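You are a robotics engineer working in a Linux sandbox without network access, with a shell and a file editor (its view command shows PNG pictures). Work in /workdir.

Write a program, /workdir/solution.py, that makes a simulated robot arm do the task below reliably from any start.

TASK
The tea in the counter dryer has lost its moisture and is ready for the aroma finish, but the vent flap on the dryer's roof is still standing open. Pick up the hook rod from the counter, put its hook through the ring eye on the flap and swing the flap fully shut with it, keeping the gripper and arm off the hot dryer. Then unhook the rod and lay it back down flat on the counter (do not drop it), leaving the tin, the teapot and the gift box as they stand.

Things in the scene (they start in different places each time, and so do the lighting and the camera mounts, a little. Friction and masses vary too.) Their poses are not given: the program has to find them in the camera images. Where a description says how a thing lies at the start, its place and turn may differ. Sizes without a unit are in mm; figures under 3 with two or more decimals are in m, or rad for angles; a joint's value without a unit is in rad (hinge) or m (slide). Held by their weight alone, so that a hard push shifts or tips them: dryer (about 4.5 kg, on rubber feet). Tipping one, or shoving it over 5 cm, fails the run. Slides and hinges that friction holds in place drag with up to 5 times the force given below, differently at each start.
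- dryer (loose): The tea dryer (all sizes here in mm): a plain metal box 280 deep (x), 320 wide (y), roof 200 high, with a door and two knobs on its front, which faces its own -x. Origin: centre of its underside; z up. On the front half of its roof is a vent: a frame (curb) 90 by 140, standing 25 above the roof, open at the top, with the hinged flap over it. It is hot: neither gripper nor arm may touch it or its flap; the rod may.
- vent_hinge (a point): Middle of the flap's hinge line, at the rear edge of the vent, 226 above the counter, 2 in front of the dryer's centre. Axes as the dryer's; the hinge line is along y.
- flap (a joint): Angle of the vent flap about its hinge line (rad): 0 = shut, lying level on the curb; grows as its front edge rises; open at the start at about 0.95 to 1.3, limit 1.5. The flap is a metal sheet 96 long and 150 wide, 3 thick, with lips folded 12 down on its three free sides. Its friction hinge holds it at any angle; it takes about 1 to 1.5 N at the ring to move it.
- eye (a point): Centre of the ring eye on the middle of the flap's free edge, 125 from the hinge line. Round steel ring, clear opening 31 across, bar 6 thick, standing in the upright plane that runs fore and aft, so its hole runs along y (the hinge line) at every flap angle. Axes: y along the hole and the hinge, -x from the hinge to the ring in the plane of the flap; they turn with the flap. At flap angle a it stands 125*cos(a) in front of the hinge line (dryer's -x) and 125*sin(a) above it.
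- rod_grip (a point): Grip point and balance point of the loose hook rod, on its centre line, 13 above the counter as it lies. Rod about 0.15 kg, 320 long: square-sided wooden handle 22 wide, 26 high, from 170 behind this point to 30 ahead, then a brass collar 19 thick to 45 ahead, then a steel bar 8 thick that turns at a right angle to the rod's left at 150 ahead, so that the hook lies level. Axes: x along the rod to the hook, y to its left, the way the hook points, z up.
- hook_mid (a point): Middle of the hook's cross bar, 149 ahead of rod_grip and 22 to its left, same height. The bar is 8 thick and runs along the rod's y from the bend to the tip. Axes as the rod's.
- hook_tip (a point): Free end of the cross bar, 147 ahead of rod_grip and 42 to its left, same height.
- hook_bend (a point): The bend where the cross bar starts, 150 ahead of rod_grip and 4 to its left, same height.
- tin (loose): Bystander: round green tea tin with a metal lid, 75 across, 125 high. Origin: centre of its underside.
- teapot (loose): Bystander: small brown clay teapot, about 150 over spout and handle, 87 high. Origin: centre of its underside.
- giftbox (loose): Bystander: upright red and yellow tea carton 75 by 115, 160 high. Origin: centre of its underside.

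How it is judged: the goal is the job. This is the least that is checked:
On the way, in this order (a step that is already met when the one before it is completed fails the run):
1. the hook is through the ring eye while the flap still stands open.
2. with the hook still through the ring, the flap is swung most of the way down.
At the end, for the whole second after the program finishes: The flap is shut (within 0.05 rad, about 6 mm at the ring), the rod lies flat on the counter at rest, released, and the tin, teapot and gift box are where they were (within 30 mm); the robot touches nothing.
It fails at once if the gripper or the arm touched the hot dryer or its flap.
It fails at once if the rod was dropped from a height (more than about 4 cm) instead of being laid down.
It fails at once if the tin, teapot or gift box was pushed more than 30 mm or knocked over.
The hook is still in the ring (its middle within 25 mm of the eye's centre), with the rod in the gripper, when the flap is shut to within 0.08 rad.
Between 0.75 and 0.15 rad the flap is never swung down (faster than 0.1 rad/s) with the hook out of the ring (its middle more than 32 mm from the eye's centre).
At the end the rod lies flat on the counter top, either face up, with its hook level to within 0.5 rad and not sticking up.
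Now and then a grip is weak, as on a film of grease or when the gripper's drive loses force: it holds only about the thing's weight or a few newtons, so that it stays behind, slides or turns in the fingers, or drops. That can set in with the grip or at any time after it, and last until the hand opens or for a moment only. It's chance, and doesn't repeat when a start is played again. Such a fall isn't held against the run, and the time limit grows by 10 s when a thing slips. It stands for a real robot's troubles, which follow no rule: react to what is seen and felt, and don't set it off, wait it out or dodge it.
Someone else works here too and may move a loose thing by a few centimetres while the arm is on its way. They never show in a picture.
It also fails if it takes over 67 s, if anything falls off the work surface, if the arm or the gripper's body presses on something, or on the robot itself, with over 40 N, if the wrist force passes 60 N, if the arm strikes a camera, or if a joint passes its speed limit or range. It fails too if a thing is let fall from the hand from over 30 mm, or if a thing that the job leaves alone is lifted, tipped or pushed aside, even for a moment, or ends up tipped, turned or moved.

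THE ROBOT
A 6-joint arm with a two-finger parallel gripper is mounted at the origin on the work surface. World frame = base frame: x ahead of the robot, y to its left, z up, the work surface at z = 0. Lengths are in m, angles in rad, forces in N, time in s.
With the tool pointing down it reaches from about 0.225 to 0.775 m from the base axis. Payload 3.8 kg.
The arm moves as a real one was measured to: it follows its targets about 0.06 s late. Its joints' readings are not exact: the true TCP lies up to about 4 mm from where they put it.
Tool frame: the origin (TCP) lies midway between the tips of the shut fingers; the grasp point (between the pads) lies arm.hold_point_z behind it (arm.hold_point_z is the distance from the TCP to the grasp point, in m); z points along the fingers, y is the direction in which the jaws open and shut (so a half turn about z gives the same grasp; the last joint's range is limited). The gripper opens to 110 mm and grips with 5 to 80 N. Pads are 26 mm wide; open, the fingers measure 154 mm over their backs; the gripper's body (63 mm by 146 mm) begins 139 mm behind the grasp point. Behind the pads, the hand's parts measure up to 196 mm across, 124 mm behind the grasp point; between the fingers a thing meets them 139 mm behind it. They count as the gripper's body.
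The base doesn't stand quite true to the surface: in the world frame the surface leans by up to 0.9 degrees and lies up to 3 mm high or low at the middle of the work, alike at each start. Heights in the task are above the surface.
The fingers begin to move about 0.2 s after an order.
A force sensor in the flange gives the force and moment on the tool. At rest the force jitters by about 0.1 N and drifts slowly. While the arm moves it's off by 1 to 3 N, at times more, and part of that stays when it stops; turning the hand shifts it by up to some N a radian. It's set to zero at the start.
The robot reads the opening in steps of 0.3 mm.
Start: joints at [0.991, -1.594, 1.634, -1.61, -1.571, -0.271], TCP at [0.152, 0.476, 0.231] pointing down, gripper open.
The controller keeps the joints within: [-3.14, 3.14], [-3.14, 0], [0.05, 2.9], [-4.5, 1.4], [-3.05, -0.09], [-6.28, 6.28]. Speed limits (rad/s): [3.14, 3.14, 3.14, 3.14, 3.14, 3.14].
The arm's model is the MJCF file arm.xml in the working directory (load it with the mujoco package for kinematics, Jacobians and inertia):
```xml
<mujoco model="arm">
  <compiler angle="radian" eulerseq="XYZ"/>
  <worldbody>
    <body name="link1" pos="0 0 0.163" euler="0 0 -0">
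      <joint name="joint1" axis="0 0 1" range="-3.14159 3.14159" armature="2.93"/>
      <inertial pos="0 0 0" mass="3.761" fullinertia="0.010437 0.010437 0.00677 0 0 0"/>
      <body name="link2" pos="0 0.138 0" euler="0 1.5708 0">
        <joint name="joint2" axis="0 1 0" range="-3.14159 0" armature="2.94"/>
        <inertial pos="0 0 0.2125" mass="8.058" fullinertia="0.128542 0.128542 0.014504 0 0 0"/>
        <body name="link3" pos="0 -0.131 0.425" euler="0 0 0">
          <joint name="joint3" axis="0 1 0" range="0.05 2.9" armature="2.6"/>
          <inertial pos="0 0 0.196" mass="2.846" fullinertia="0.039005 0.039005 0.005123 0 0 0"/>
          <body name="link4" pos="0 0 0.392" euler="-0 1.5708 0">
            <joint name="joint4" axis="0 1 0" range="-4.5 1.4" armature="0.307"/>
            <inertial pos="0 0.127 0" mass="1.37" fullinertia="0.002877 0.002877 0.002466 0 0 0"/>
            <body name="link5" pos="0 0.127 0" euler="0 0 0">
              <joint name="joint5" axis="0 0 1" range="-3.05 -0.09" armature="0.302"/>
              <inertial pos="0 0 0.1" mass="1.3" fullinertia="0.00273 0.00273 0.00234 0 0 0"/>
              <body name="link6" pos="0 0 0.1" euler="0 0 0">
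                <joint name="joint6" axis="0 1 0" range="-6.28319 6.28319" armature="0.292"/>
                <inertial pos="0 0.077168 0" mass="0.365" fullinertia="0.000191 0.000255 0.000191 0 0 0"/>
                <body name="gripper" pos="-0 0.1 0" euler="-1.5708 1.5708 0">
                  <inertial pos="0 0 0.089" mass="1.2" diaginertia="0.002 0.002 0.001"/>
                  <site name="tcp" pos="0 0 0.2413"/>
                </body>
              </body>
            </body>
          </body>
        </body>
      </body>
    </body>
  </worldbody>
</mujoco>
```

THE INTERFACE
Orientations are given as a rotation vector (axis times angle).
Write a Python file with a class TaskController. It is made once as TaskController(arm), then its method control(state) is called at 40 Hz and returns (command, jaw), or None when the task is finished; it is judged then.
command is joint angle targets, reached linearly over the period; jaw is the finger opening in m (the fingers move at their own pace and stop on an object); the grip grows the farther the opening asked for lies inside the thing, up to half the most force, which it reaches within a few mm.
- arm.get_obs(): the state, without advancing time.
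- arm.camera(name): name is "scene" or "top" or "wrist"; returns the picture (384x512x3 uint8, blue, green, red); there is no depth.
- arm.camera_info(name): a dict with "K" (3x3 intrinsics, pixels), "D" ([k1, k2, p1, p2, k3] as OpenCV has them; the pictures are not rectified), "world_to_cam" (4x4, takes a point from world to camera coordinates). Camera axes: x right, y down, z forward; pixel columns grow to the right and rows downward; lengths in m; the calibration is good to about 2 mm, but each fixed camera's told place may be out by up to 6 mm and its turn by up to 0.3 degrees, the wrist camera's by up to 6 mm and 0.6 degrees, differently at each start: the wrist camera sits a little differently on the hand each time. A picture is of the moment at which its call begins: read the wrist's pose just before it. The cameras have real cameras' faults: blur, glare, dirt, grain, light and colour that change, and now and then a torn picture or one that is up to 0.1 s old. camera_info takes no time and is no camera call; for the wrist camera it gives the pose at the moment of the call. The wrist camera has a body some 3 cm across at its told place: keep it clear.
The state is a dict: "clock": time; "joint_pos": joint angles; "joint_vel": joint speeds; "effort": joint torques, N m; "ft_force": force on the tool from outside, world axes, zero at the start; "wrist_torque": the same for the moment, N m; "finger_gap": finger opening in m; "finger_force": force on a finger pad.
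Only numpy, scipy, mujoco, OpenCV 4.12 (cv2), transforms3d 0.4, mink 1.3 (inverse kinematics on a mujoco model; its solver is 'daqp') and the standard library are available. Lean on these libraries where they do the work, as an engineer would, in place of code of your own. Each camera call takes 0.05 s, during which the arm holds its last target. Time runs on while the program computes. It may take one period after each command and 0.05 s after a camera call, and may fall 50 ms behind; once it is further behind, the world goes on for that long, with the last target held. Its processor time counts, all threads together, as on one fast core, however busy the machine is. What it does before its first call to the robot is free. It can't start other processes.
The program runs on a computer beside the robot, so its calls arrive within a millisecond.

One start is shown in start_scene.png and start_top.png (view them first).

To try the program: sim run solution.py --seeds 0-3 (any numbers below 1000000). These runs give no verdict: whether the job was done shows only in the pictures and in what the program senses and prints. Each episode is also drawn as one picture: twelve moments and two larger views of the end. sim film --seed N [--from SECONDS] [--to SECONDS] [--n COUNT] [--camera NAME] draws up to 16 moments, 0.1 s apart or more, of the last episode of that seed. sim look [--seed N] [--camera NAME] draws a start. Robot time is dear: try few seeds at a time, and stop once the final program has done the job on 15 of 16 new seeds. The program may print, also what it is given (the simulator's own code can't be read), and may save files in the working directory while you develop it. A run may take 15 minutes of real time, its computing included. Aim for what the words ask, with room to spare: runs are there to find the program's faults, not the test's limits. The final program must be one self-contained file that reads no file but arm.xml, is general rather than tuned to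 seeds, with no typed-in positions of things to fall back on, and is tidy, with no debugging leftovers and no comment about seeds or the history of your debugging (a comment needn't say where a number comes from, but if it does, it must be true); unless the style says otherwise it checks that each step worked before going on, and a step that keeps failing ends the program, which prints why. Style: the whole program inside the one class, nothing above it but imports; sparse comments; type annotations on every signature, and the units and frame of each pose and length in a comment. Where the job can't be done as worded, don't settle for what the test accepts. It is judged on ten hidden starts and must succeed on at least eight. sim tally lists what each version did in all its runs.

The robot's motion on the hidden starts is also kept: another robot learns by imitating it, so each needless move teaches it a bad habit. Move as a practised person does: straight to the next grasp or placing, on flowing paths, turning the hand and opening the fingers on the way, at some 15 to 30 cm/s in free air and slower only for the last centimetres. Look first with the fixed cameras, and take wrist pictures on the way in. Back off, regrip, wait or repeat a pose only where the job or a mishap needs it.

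View /workdir/start_scene.png

View /workdir/start_top.png

```bash
cd /workdir; ls -la; cat arm.xml | head -5; sim --help; sim run --help; sim look --help; sim film --help; nproc; python -V
```

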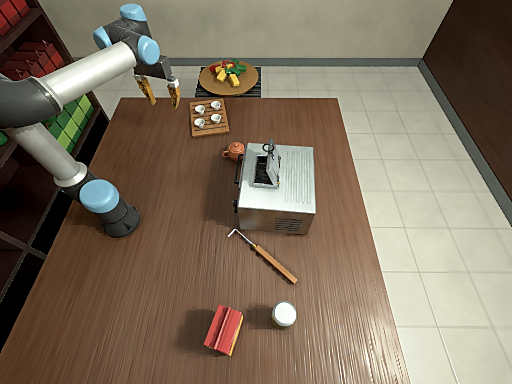

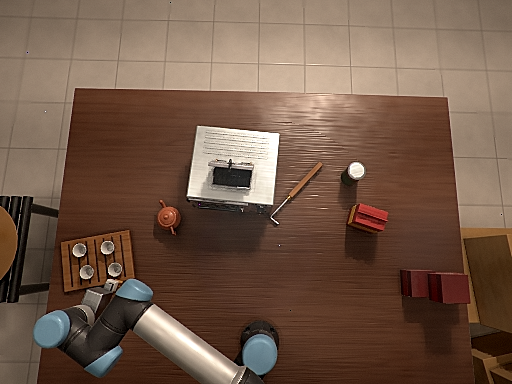

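```text
total 548
drwxr-xr-x  3 agent agent   4096 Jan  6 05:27 .
drwxr-xr-x 23 root  root    4096 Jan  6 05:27 ..
-rw-r--r--  1 agent agent   1907 Jan  1  1970 arm.xml
drwxr-xr-x  2 agent agent   4096 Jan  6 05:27 pics
-rw-r--r--  1 agent agent 253142 Jan  1  1970 start_scene.png
-rw-r--r--  1 agent agent 290111 Jan  1  1970 start_top.png
<mujoco model="arm">
  <compiler angle="radian" eulerseq="XYZ"/>
  <worldbody>
    <body name="link1" pos="0 0 0.163" euler="0 0 -0">
      <joint name="joint1" axis="0 0 1" range="-3.14159 3.14159" armature="2.93"/>
usage: sim [-h] {run,look,film,tally} ...

positional arguments:
  {run,look,film,tally}

options:
  -h, --help            show this help message and exit
usage: sim run [-h] [--seeds SEEDS] [--film] program

positional arguments:
  program

options:
  -h, --help     show this help message and exit
  --seeds SEEDS
  --film
usage: sim look [-h] [--seed SEED] [--camera CAMERA]

options:
  -h, --help       show this help message and exit
  --seed SEED
  --camera CAMERA
usage: sim film [-h] [--seed SEED] [--from START] [--to STOP] [--n N]
                [--camera CAMERA]

options:
  -h, --help       show this help message and exit
  --seed SEED
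  --from START
  --to STOP
  --n N
  --camera CAMERA
4
Python 3.13.15
```

```bash
cd /workdir; for s in 0 1 2 3; do sim look --seed $s; done; sim look --seed 0 --camera wrist; ls pics; sim tally
```

```text
picture: /workdir/pics/look_1.png
picture: /workdir/pics/look_2.png
picture: /workdir/pics/look_3.png
picture: /workdir/pics/look_4.png
picture: /workdir/pics/look_5.png
look_1.png
look_2.png
look_3.png
look_4.png
look_5.png
no runs yet
```

View /workdir/pics/look_1.png

View /workdir/pics/look_2.png

View /workdir/pics/look_5.png

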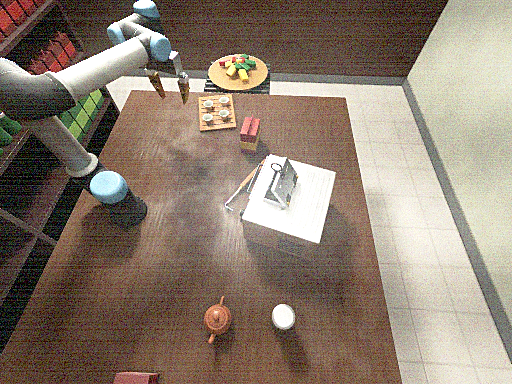

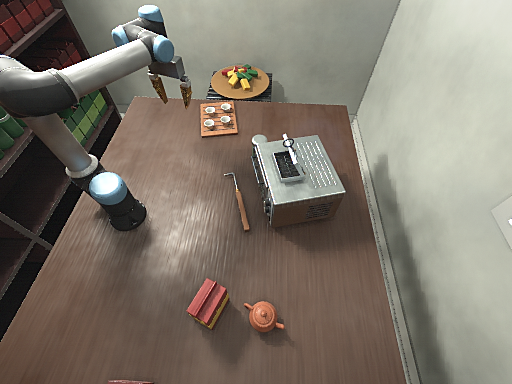

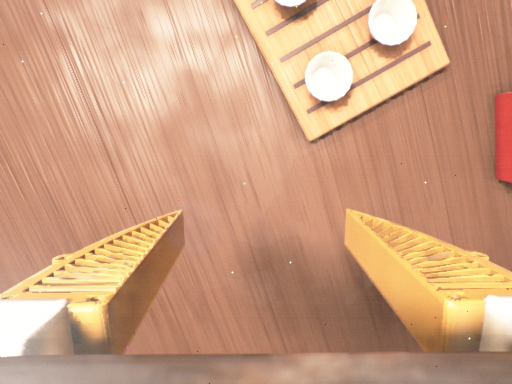

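```bash
cd /workdir; mkdir -p data; cat > cap.py <<'E'
import numpy as np, pickle, time, os
class TaskController:
    def __init__(self, arm):
        self.arm=arm
    def control(self, s):
        a=self.arm; d={'state':s,'hz':a.hold_point_z}
        for c in ('scene','top','wrist'):
            d[c+'_info']=a.camera_info(c)
            d[c]=[a.camera(c) for i in range(3)]
        n=len([f for f in os.listdir('data') if f.startswith('cap')])
        pickle.dump(d,open(f'data/cap{n}.pkl','wb'))
        print(n, a.hold_point_z, [x for x in dir(a) if x[0]!='_'])
        if n<2:
            print(s)
            for c in ('scene','top','wrist'): print(d[c+'_info'])
        return None
E
time sim run cap.py --seeds 0-1; ls data pics
```

```text
seed 0: ran (1.75 s)
  peaks (forces smoothed over 0.04 s; joint_speed as a share of its limit): {'wrist_N': 0.02, 'joint_speed': 0.0}
  printed:
    0 0.0189 ['Unreachable', 'camera', 'camera_info', 'get_obs', 'hold_point_z']
    {'clock': 0.0, 'joint_pos': array([ 0.990684, -1.594308,  1.633824, -1.610292, -1.5708  , -0.271332]), 'joint_vel': array([ 0.00078717, -0.00033772, -0.00105533, -0.0006437 , -0.00031846,
           -0.00023691]), 'effort': array([ 4.04811461e-02, -2.38517187e+01, -2.45473499e+01, -2.82006796e+00,
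           -3.15460819e-02,  5.91687594e-03]), 'ft_force': array([0., 0., 0.]), 'wrist_torque': array([-5.18391453e-05, -7.29393336e-04,  4.41217614e-04]), 'finger_force': 0.0, 'finger_gap': 0.11052599999999999}
    {'K': array([[263.60888889,   0.        , 255.5       ],
           [  0.        , 263.60888889, 191.5       ],
           [  0.        ,   0.        ,   1.        ]]), 'D': array([-0.0091,  0.0116,  0.    ,  0.    ,  0.    ]), 'world_to_cam': array([[ 9.98700558e-01,  5.09494108e-02, -1.16314645e-03,
            -5.56073086e-01],
           [ 4.18606647e-02, -8.33134765e-01, -5.51483589e-01,
             9.70558576e-02],
           [-2.90668217e-02,  5.50718278e-01, -8.34184931e-01,
             1.17601333e+00],
           [ 0.00000000e+00,  0.00000000e+00,  0.00000000e+00,
             1.00000000e+00]])}
    {'K': array([[345.12      ,   0.        , 263.21733333],
           [  0.        , 344.74666667, 191.98      ],
           [  0.        ,   0.        ,   1.        ]]), 'D': array([-5.457e-02,  6.415e-02,  2.800e-04, -1.000e-05, -2.073e-02]), 'world_to_cam': array([[-0.02294032, -0.99960276, -0.01637277,  0.01316036],
           [-0.97371384,  0.02605249, -0.22627995,  0.6019263 ],
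           [ 0.22661661,  0.01075146, -0.9739247 ,  1.29846834],
           [ 0.        ,  0.        ,  0.        ,  1.        ]])}
    {'K': array([[336.02133333,   0.        , 255.5       ],
           [  0.        , 334.96533333, 191.5       ],
           [  0.        ,   0.        ,   1.        ]]), 'D': array([-0.05921,  0.055  ,  0.     ,  0.     ,  0.     ]), 'world_to_cam': array([[ 9.52607468e-01, -3.04202041e-01,  3.61149338e-04,
             4.35642162e-03],
           [-2.98020206e-01, -9.33009636e-01,  2.01685339e-01,
             4.63694796e-01],
           [-6.10161361e-02, -1.92234590e-01, -9.79450302e-01,
             5.57519195e-01],
           [ 0.00000000e+00,  0.00000000e+00,  0.00000000e+00,
             1.00000000e+00]])}
seed 1: ran (1.75 s)
  peaks (forces smoothed over 0.04 s; joint_speed as a share of its limit): {'wrist_N': 0.02, 'joint_speed': 0.0}
  printed:
    1 0.0189 ['Unreachable', 'camera', 'camera_info', 'get_obs', 'hold_point_z']
    {'clock': 0.0, 'joint_pos': array([ 0.990708, -1.594296,  1.6338  , -1.610304, -1.5708  , -0.271296]), 'joint_vel': array([-0.00016109,  0.00033074, -0.00085309, -0.00013006,  0.00232026,
            0.00095958]), 'effort': array([ 4.36714272e-02, -2.38710103e+01, -2.45400685e+01, -2.81788316e+00,
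           -1.52891193e-02,  1.37321922e-02]), 'ft_force': array([0., 0., 0.]), 'wrist_torque': array([0.00845408, 0.00563573, 0.00318559]), 'finger_force': 0.0, 'finger_gap': 0.11052599999999999}
    {'K': array([[263.60888889,   0.        , 255.5       ],
           [  0.        , 263.60888889, 191.5       ],
           [  0.        ,   0.        ,   1.        ]]), 'D': array([-0.0091,  0.0116,  0.    ,  0.    ,  0.    ]), 'world_to_cam': array([[ 0.99799993,  0.06289975,  0.00630524, -0.55819614],
           [ 0.05449643, -0.80551956, -0.59005794,  0.1046251 ],
           [-0.03203551,  0.5892214 , -0.80733628,  1.15189381],
           [ 0.        ,  0.        ,  0.        ,  1.        ]])}
    {'K': array([[345.12      ,   0.        , 263.21733333],
           [  0.        , 344.74666667, 191.98      ],
           [  0.        ,   0.        ,   1.        ]]), 'D': array([-5.457e-02,  6.415e-02,  2.800e-04, -1.000e-05, -2.073e-02]), 'world_to_cam': array([[-0.03724353, -0.99901743, -0.02402296,  0.03818949],
           [-0.97162875,  0.04182015, -0.23278456,  0.59817767],
           [ 0.23356047,  0.01467168, -0.97223158,  1.31868227],
           [ 0.        ,  0.        ,  0.        ,  1.        ]])}
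    {'K': array([[336.02133333,   0.        , 255.5       ],
           [  0.        , 334.96533333, 191.5       ],
           [  0.        ,   0.        ,   1.        ]]), 'D': array([-0.05921,  0.055  ,  0.     ,  0.     ,  0.     ]), 'world_to_cam': array([[ 9.52607468e-01, -3.04202041e-01,  3.61149338e-04,
             4.35565397e-03],
           [-2.98020206e-01, -9.33009636e-01,  2.01685339e-01,
             4.63695110e-01],
           [-6.10161361e-02, -1.92234590e-01, -9.79450302e-01,
             5.57517655e-01],
           [ 0.00000000e+00,  0.00000000e+00,  0.00000000e+00,
             1.00000000e+00]])}
2 run
data:
cap0.pkl
cap1.pkl

pics:
look_1.png
look_2.png
look_3.png
look_4.png
look_5.png

real	0m3.148s
user	0m0.020s
sys	0m0.008s
```

```bash
cd /workdir; sim run cap.py --seeds 2-19 | grep -A0 -E '^ +[0-9]+ 0' | cut -c1-12 | tr '\n' ' '; cat > mont.py <<'E'
import pickle,cv2,numpy as np
for cam in ('top','scene'):
  for k in range(0,20,10):
    ims=[]
    for i in range(k,k+10):
        d=pickle.load(open(f'data/cap{i}.pkl','rb')); im=d[cam][0].copy()
        im=im[60:330,90:440] if cam=='top' else im[80:350,100:450]
        im=cv2.resize(im,None,fx=1.4,fy=1.4,interpolation=cv2.INTER_CUBIC)
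        cv2.putText(im,str(i),(5,20),0,.7,(0,255,255),2); ims.append(im)
    ims+= [ims[0]*0]*2
    cv2.imwrite(f'pics/m_{cam}{k}.png',np.vstack([np.hstack(ims[j:j+4]) for j in (0,4,8)]))
E
python mont.py
```

View /workdir/pics/m_top0.png

View /workdir/pics/m_top10.png

View /workdir/pics/m_scene0.png

View /workdir/pics/m_scene10.png

```text
    3 0.0189 --     2 0.0189 --     5 0.0189 --     4 0.0189 --     6 0.0189 --     7 0.0189 --     8 0.0189 --     9 0.0189 --     10 0.018 --     11 0.018 --     12 0.018 --     13 0.018 --     14 0.018 --     15 0.018 --     16 0.018 --     17 0.018 --     18 0.018 --     19 0.018
```

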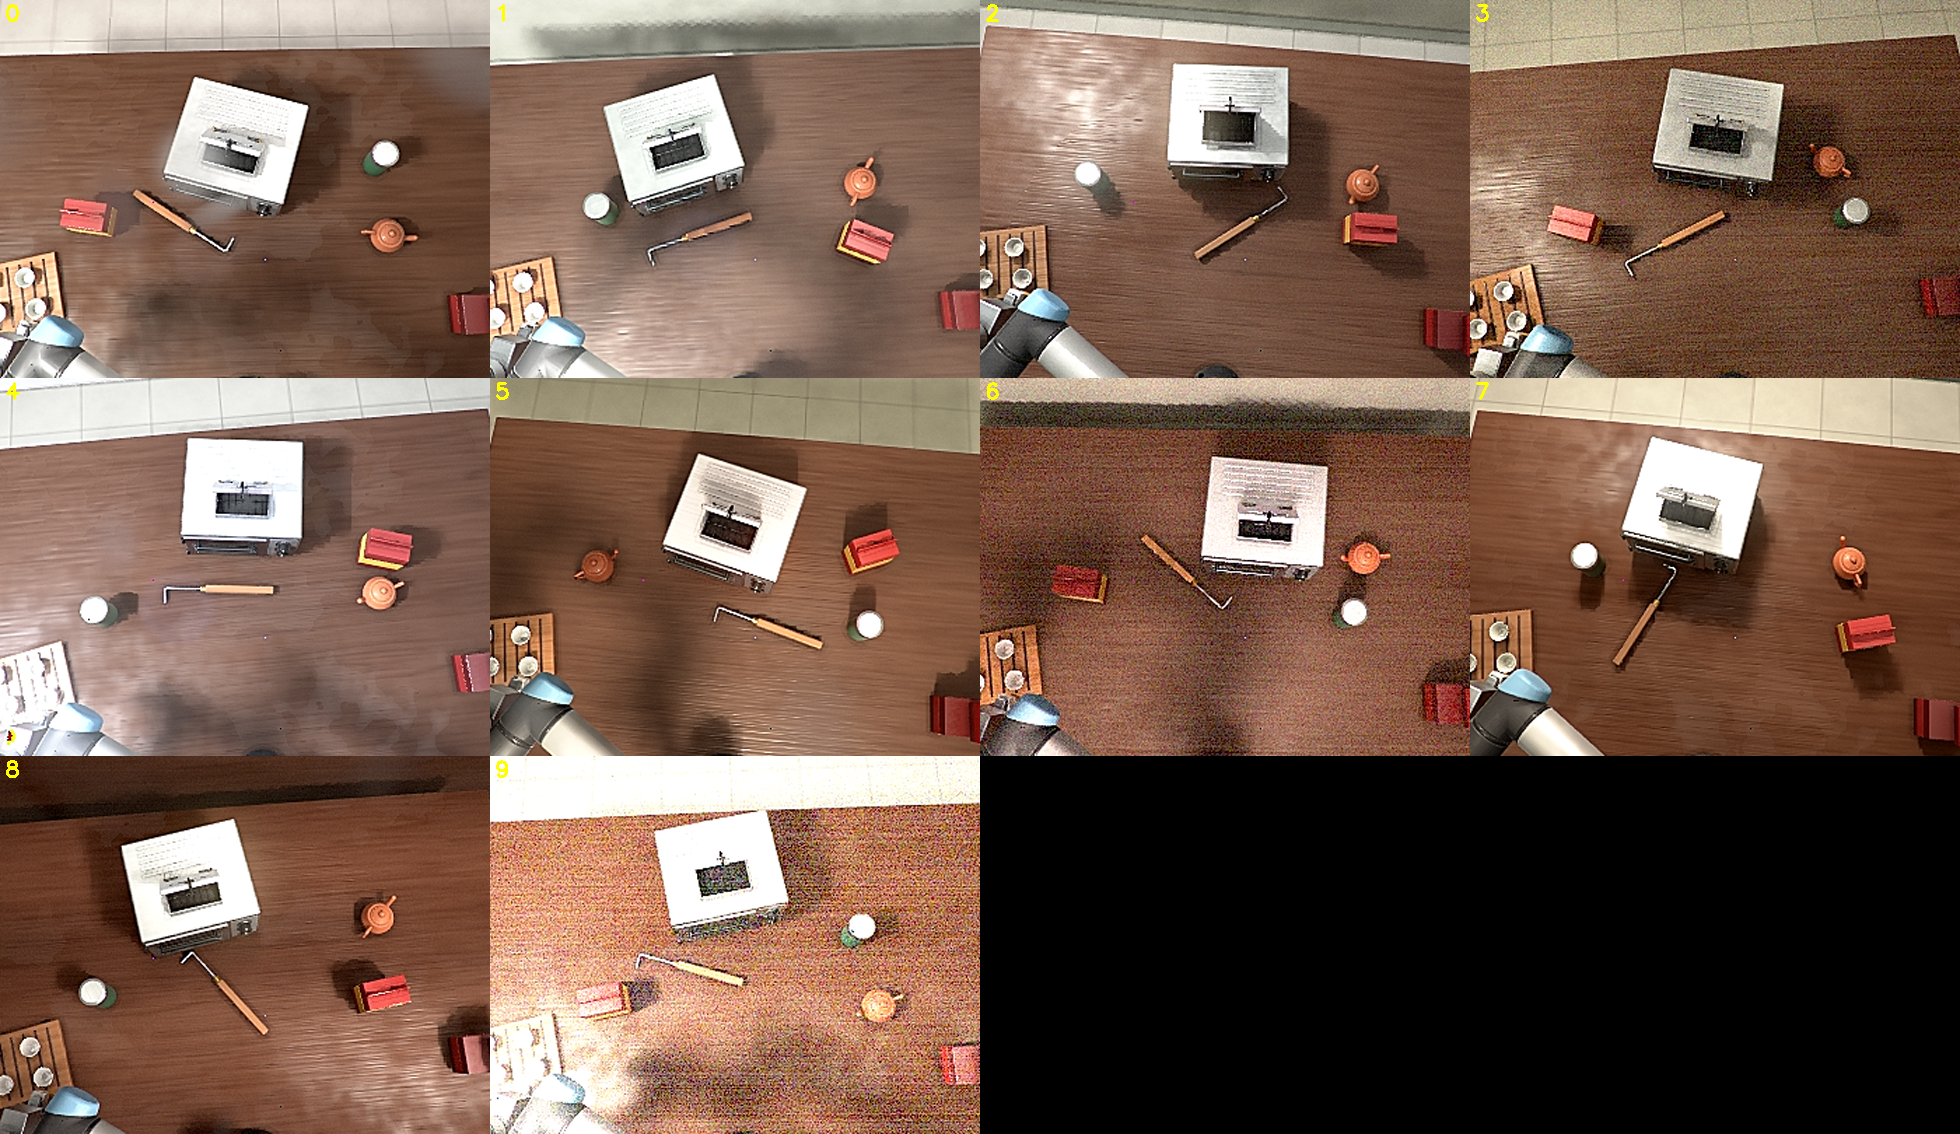

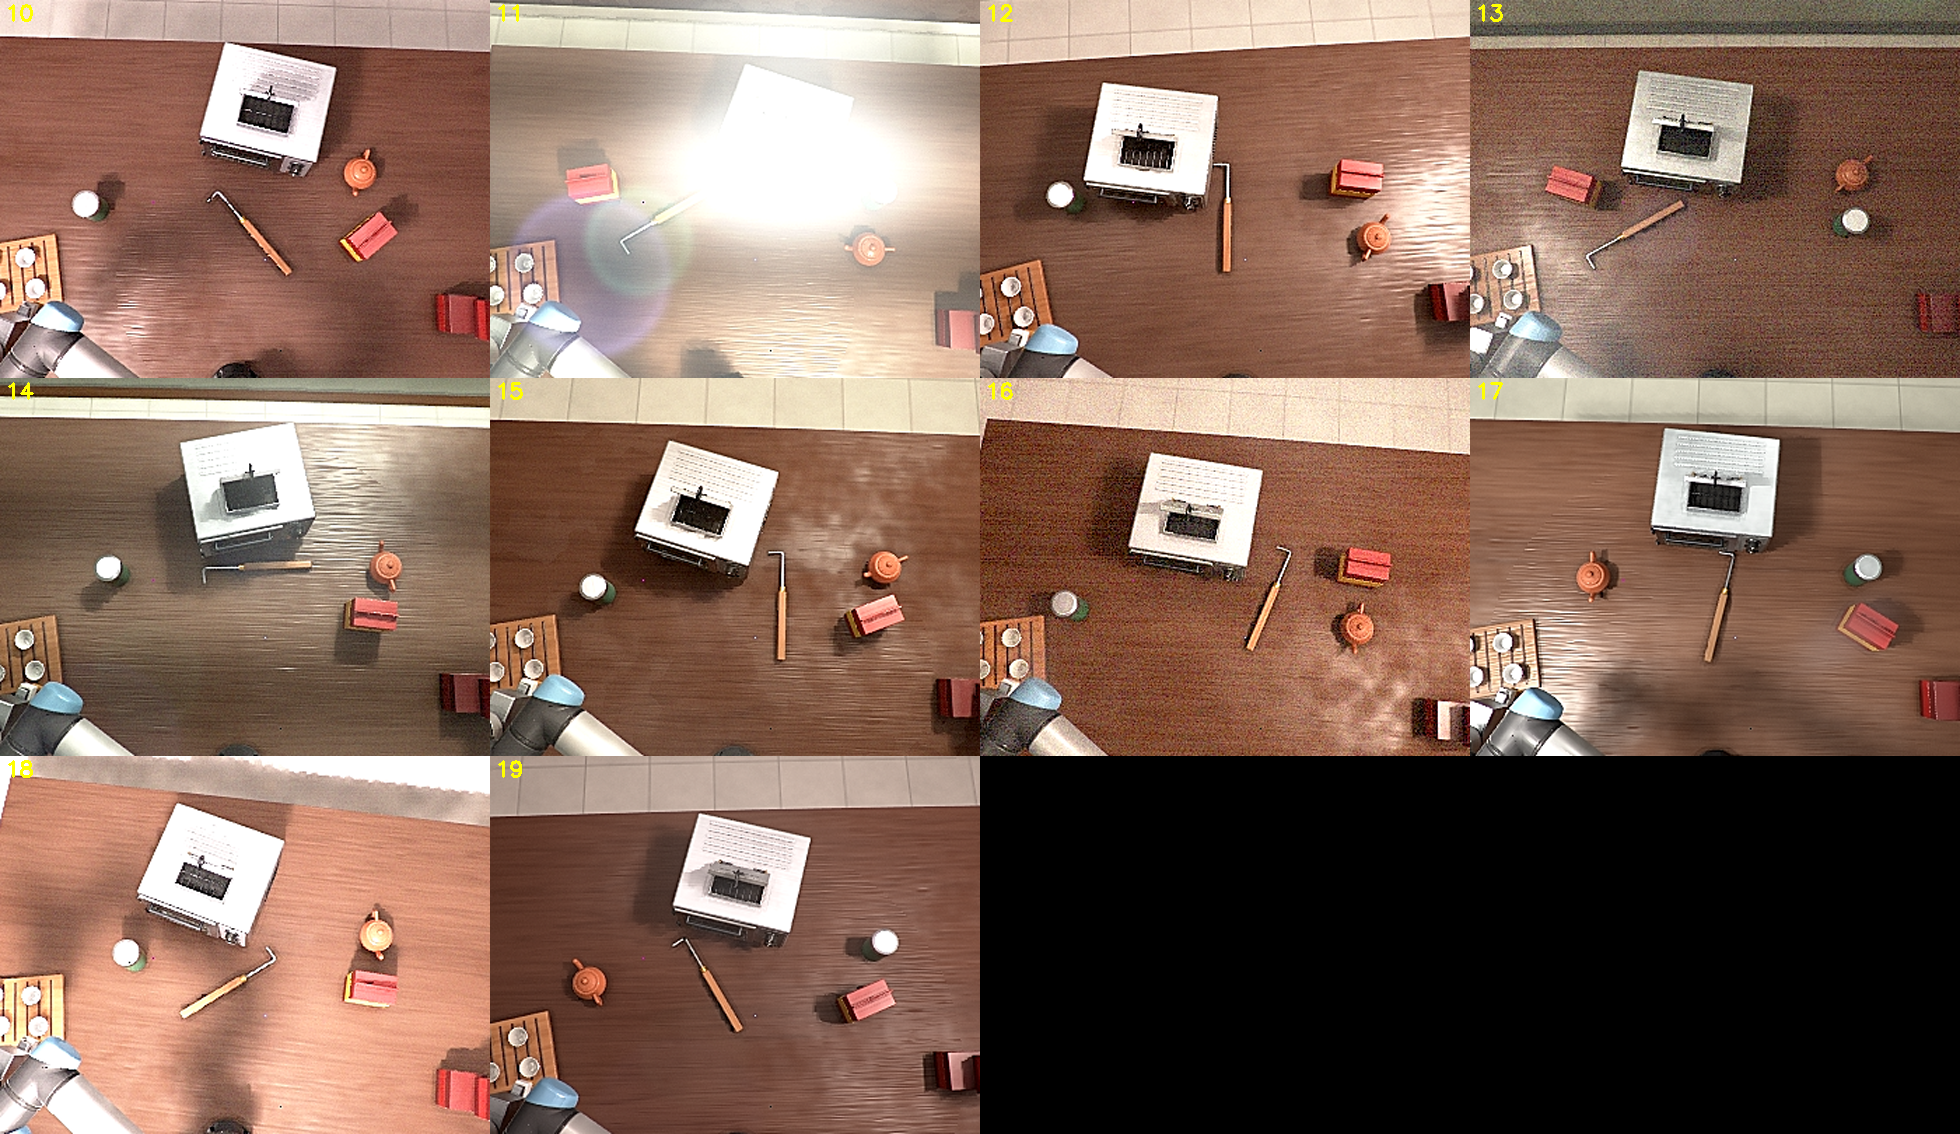

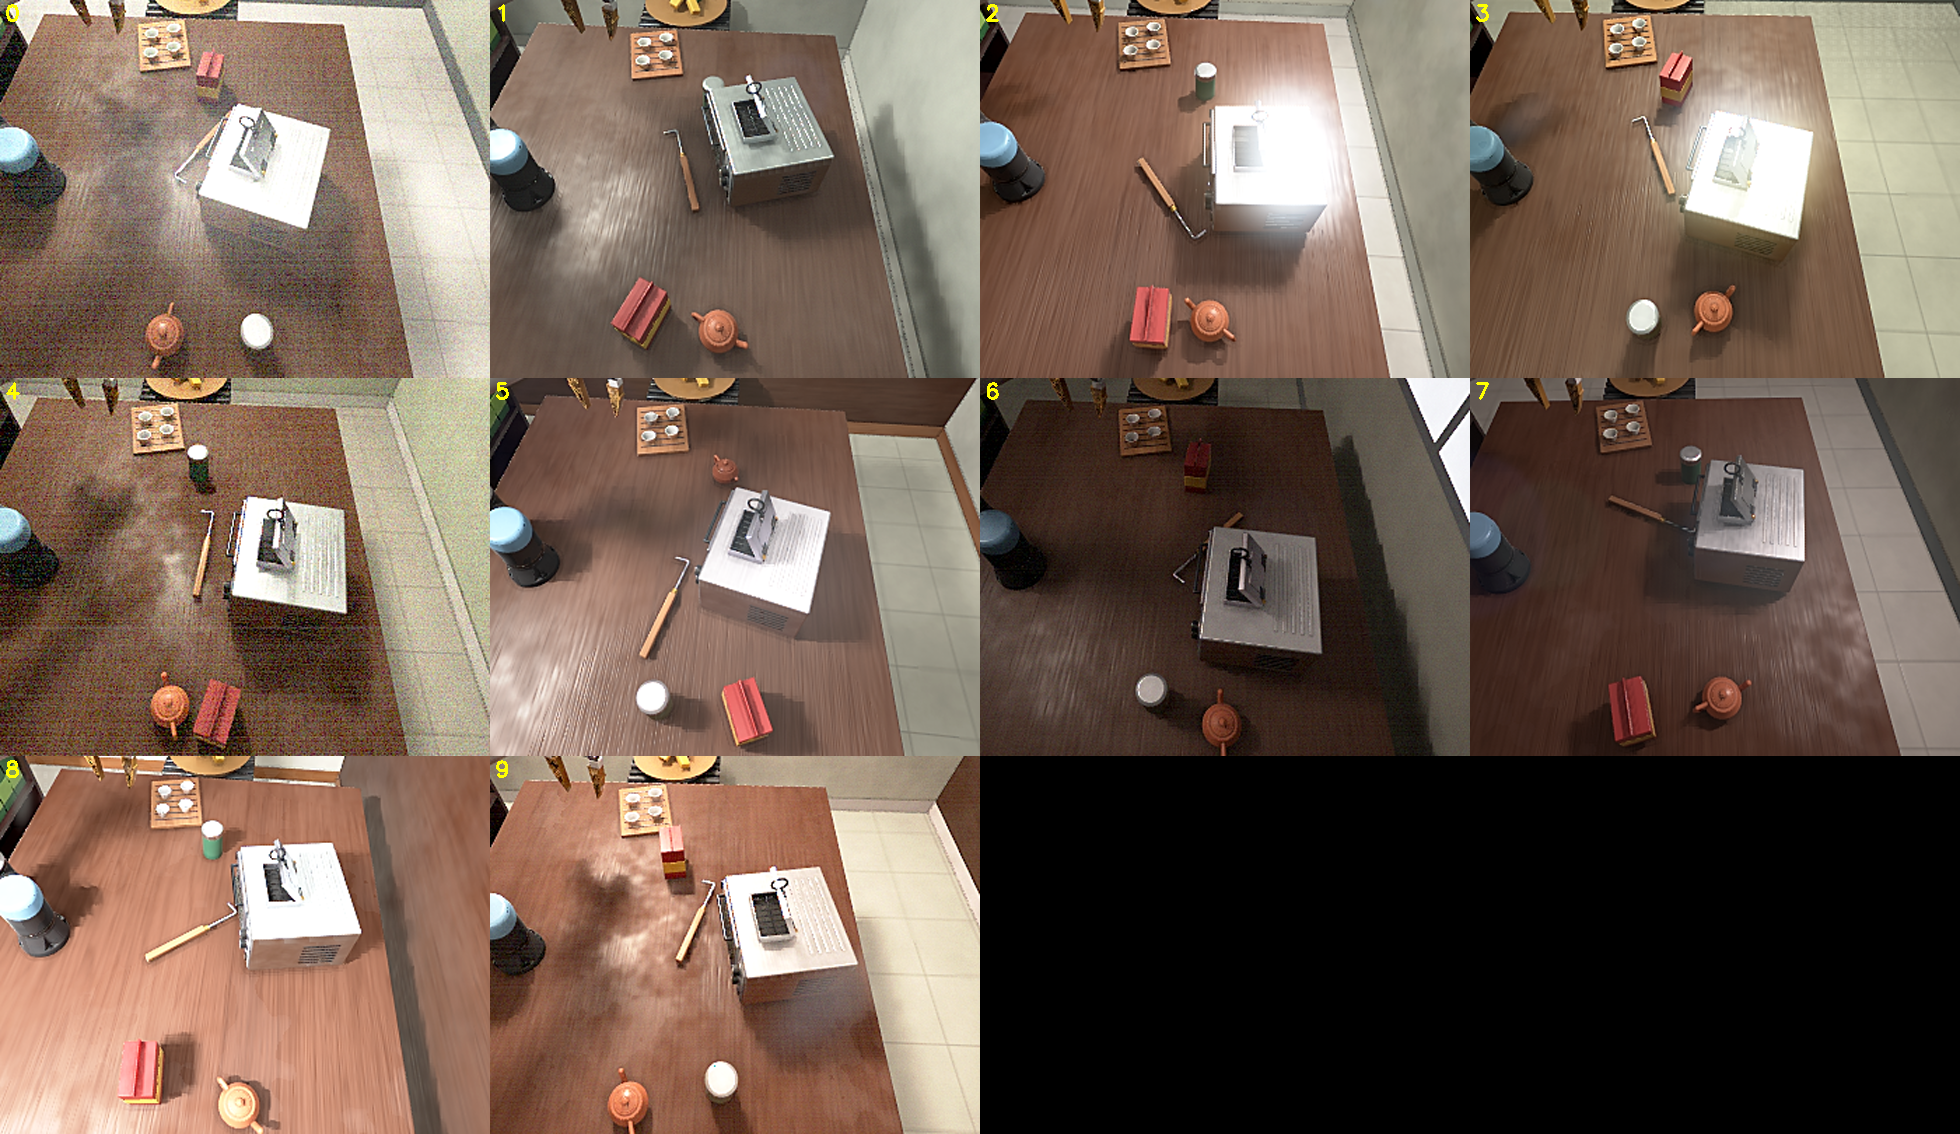

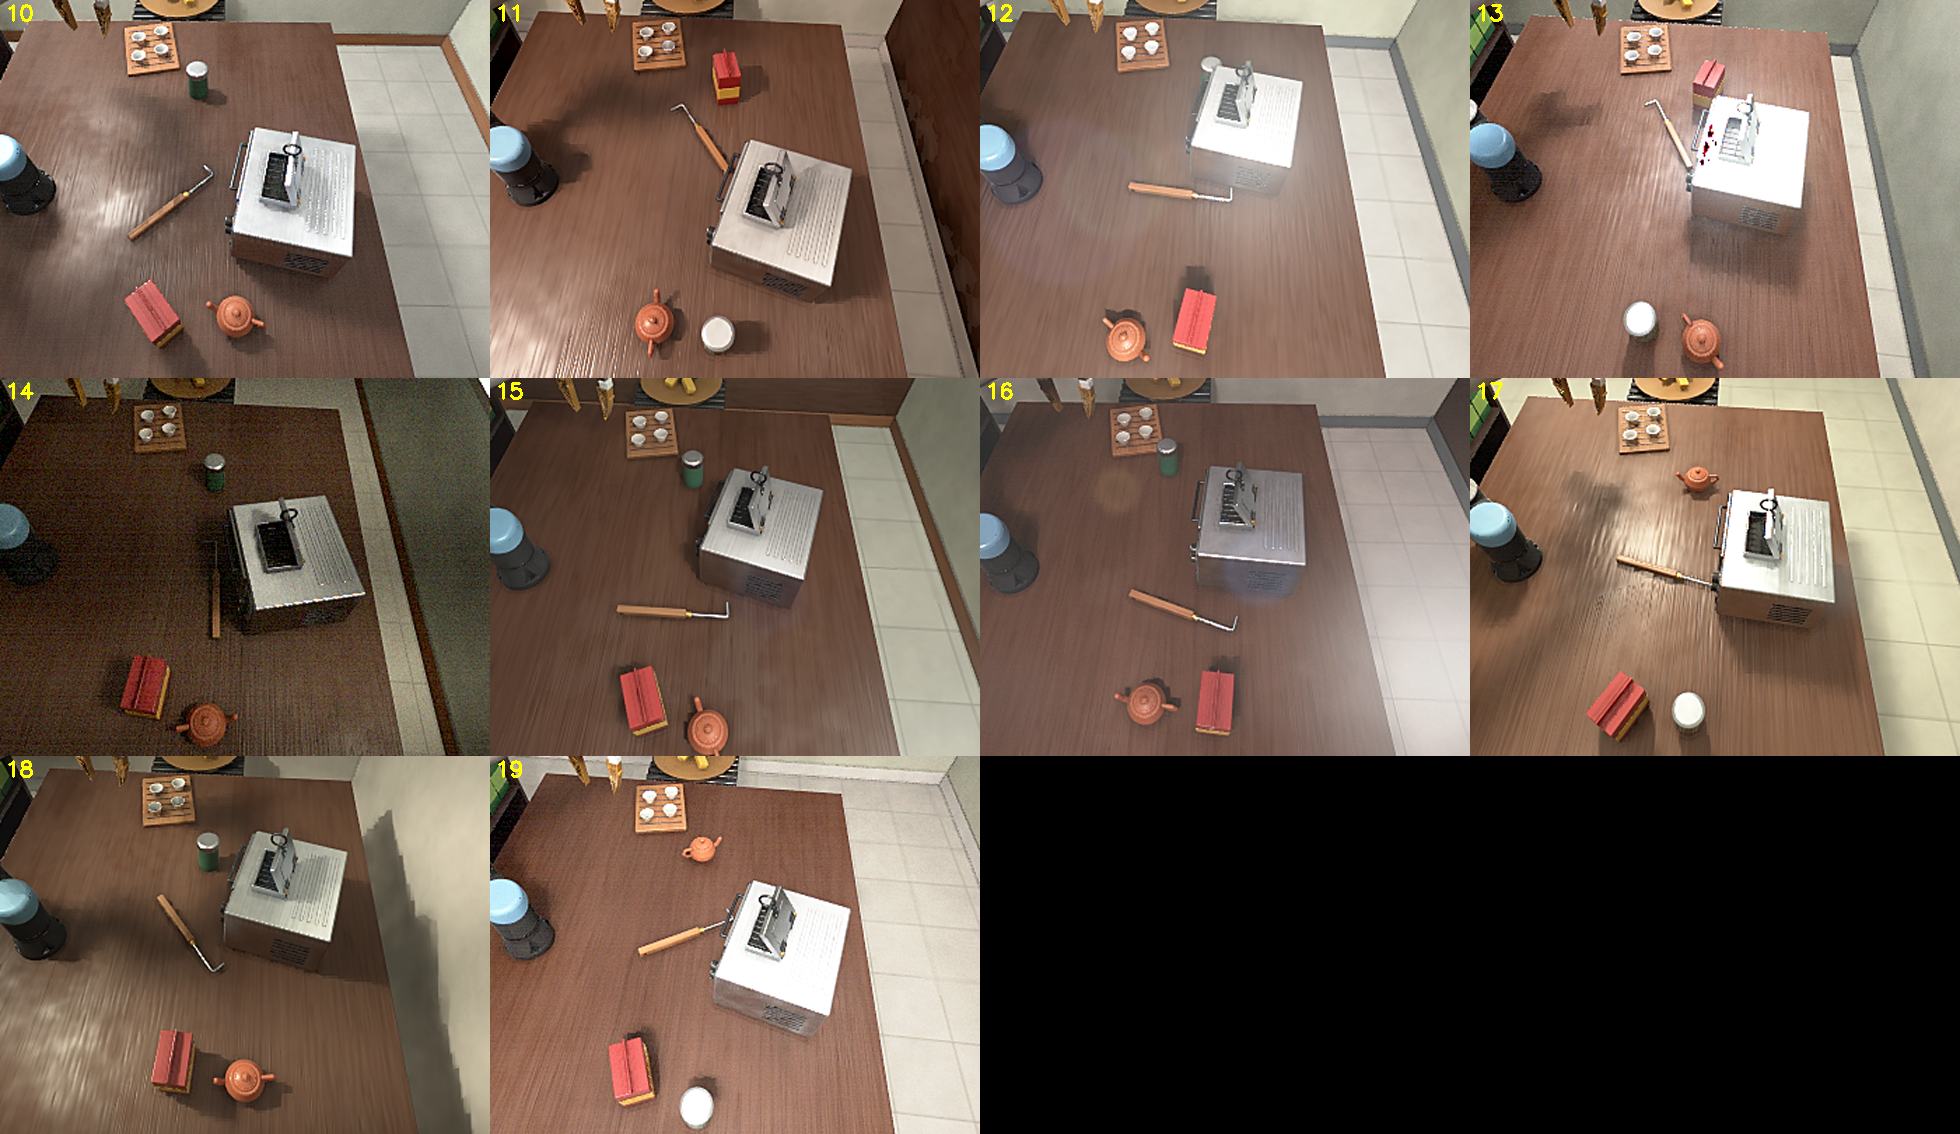

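```bash
cd /workdir; cat > t1.py <<'E'
import pickle,cv2,numpy as np,mujoco
np.set_printoptions(precision=4,suppress=True)
m=mujoco.MjModel.from_xml_path('arm.xml');D=mujoco.MjData(m)
for i in (0,1,7):
    d=pickle.load(open(f'data/cap{i}.pkl','rb'))
    D.qpos[:]=d['state']['joint_pos'];mujoco.mj_kinematics(m,D)
    T=np.eye(4);T[:3,:3]=D.site_xmat[0].reshape(3,3);T[:3,3]=D.site_xpos[0]
    print(T);print(np.linalg.inv(T)@np.linalg.inv(d['wrist_info']['world_to_cam']))
    for c in('scene','top'):print(c,np.linalg.inv(d[c+'_info']['world_to_cam'])[:3,3])
ims=[]
for i,c,(x,y) in ((10,'scene',(250,155)),(5,'scene',(230,145)),(1,'scene',(240,120)),(10,'top',(220,80)),(17,'top',(200,85)),(19,'top',(200,90))):
    d=pickle.load(open(f'data/cap{i}.pkl','rb'))
    im=np.mean(d[c],0).astype(np.uint8)[y:y+125,x:x+125]
    ims.append(cv2.resize(im,None,fx=5,fy=5,interpolation=cv2.INTER_CUBIC))
cv2.imwrite('pics/z.png',np.vstack([np.hstack(ims[:3]),np.hstack(ims[3:])]))
ims=[]
for i,c in ((11,'top'),(9,'top'),(3,'scene')):
    d=pickle.load(open(f'data/cap{i}.pkl','rb')); ims.append(np.hstack(d[c]))
cv2.imwrite('pics/z2.png',np.vstack(ims))
E
python t1.py
```

View /workdir/pics/z.png

View /workdir/pics/z2.png

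```text
[[-0.3039 -0.9527 -0.      0.1519]
 [-0.9527  0.3039 -0.      0.4763]
 [ 0.      0.     -1.      0.2311]
 [ 0.      0.      0.      1.    ]]
[[ 0.0003  0.9795  0.2017 -0.0666]
 [-1.      0.0004 -0.0003  0.0043]
 [-0.0004 -0.2017  0.9795 -0.2215]
 [ 0.      0.      0.      1.    ]]
scene [ 0.5855 -0.5385  1.0339]
top [ 0.2922 -0.0165  1.401 ]
[[-0.3039 -0.9527 -0.      0.1519]
 [-0.9527  0.3039 -0.      0.4764]
 [ 0.      0.     -1.      0.2311]
 [ 0.      0.      0.      1.    ]]
[[ 0.0003  0.9795  0.2017 -0.0666]
 [-1.      0.0004 -0.0003  0.0043]
 [-0.0004 -0.2017  0.9795 -0.2214]
 [ 0.      0.      0.      1.    ]]
scene [ 0.5883 -0.5593  0.9952]
top [ 0.2746 -0.0062  1.4222]
[[-0.3039 -0.9527  0.      0.152 ]
 [-0.9527  0.3039  0.      0.4764]
 [-0.     -0.     -1.      0.2311]
 [ 0.      0.      0.      1.    ]]
[[ 0.0003  0.9794  0.2017 -0.0666]
 [-1.      0.0004 -0.0003  0.0043]
 [-0.0004 -0.2017  0.9794 -0.2214]
 [ 0.      0.      0.      1.    ]]
scene [ 0.5797 -0.5551  0.9946]
top [ 0.2714 -0.0154  1.4061]
```

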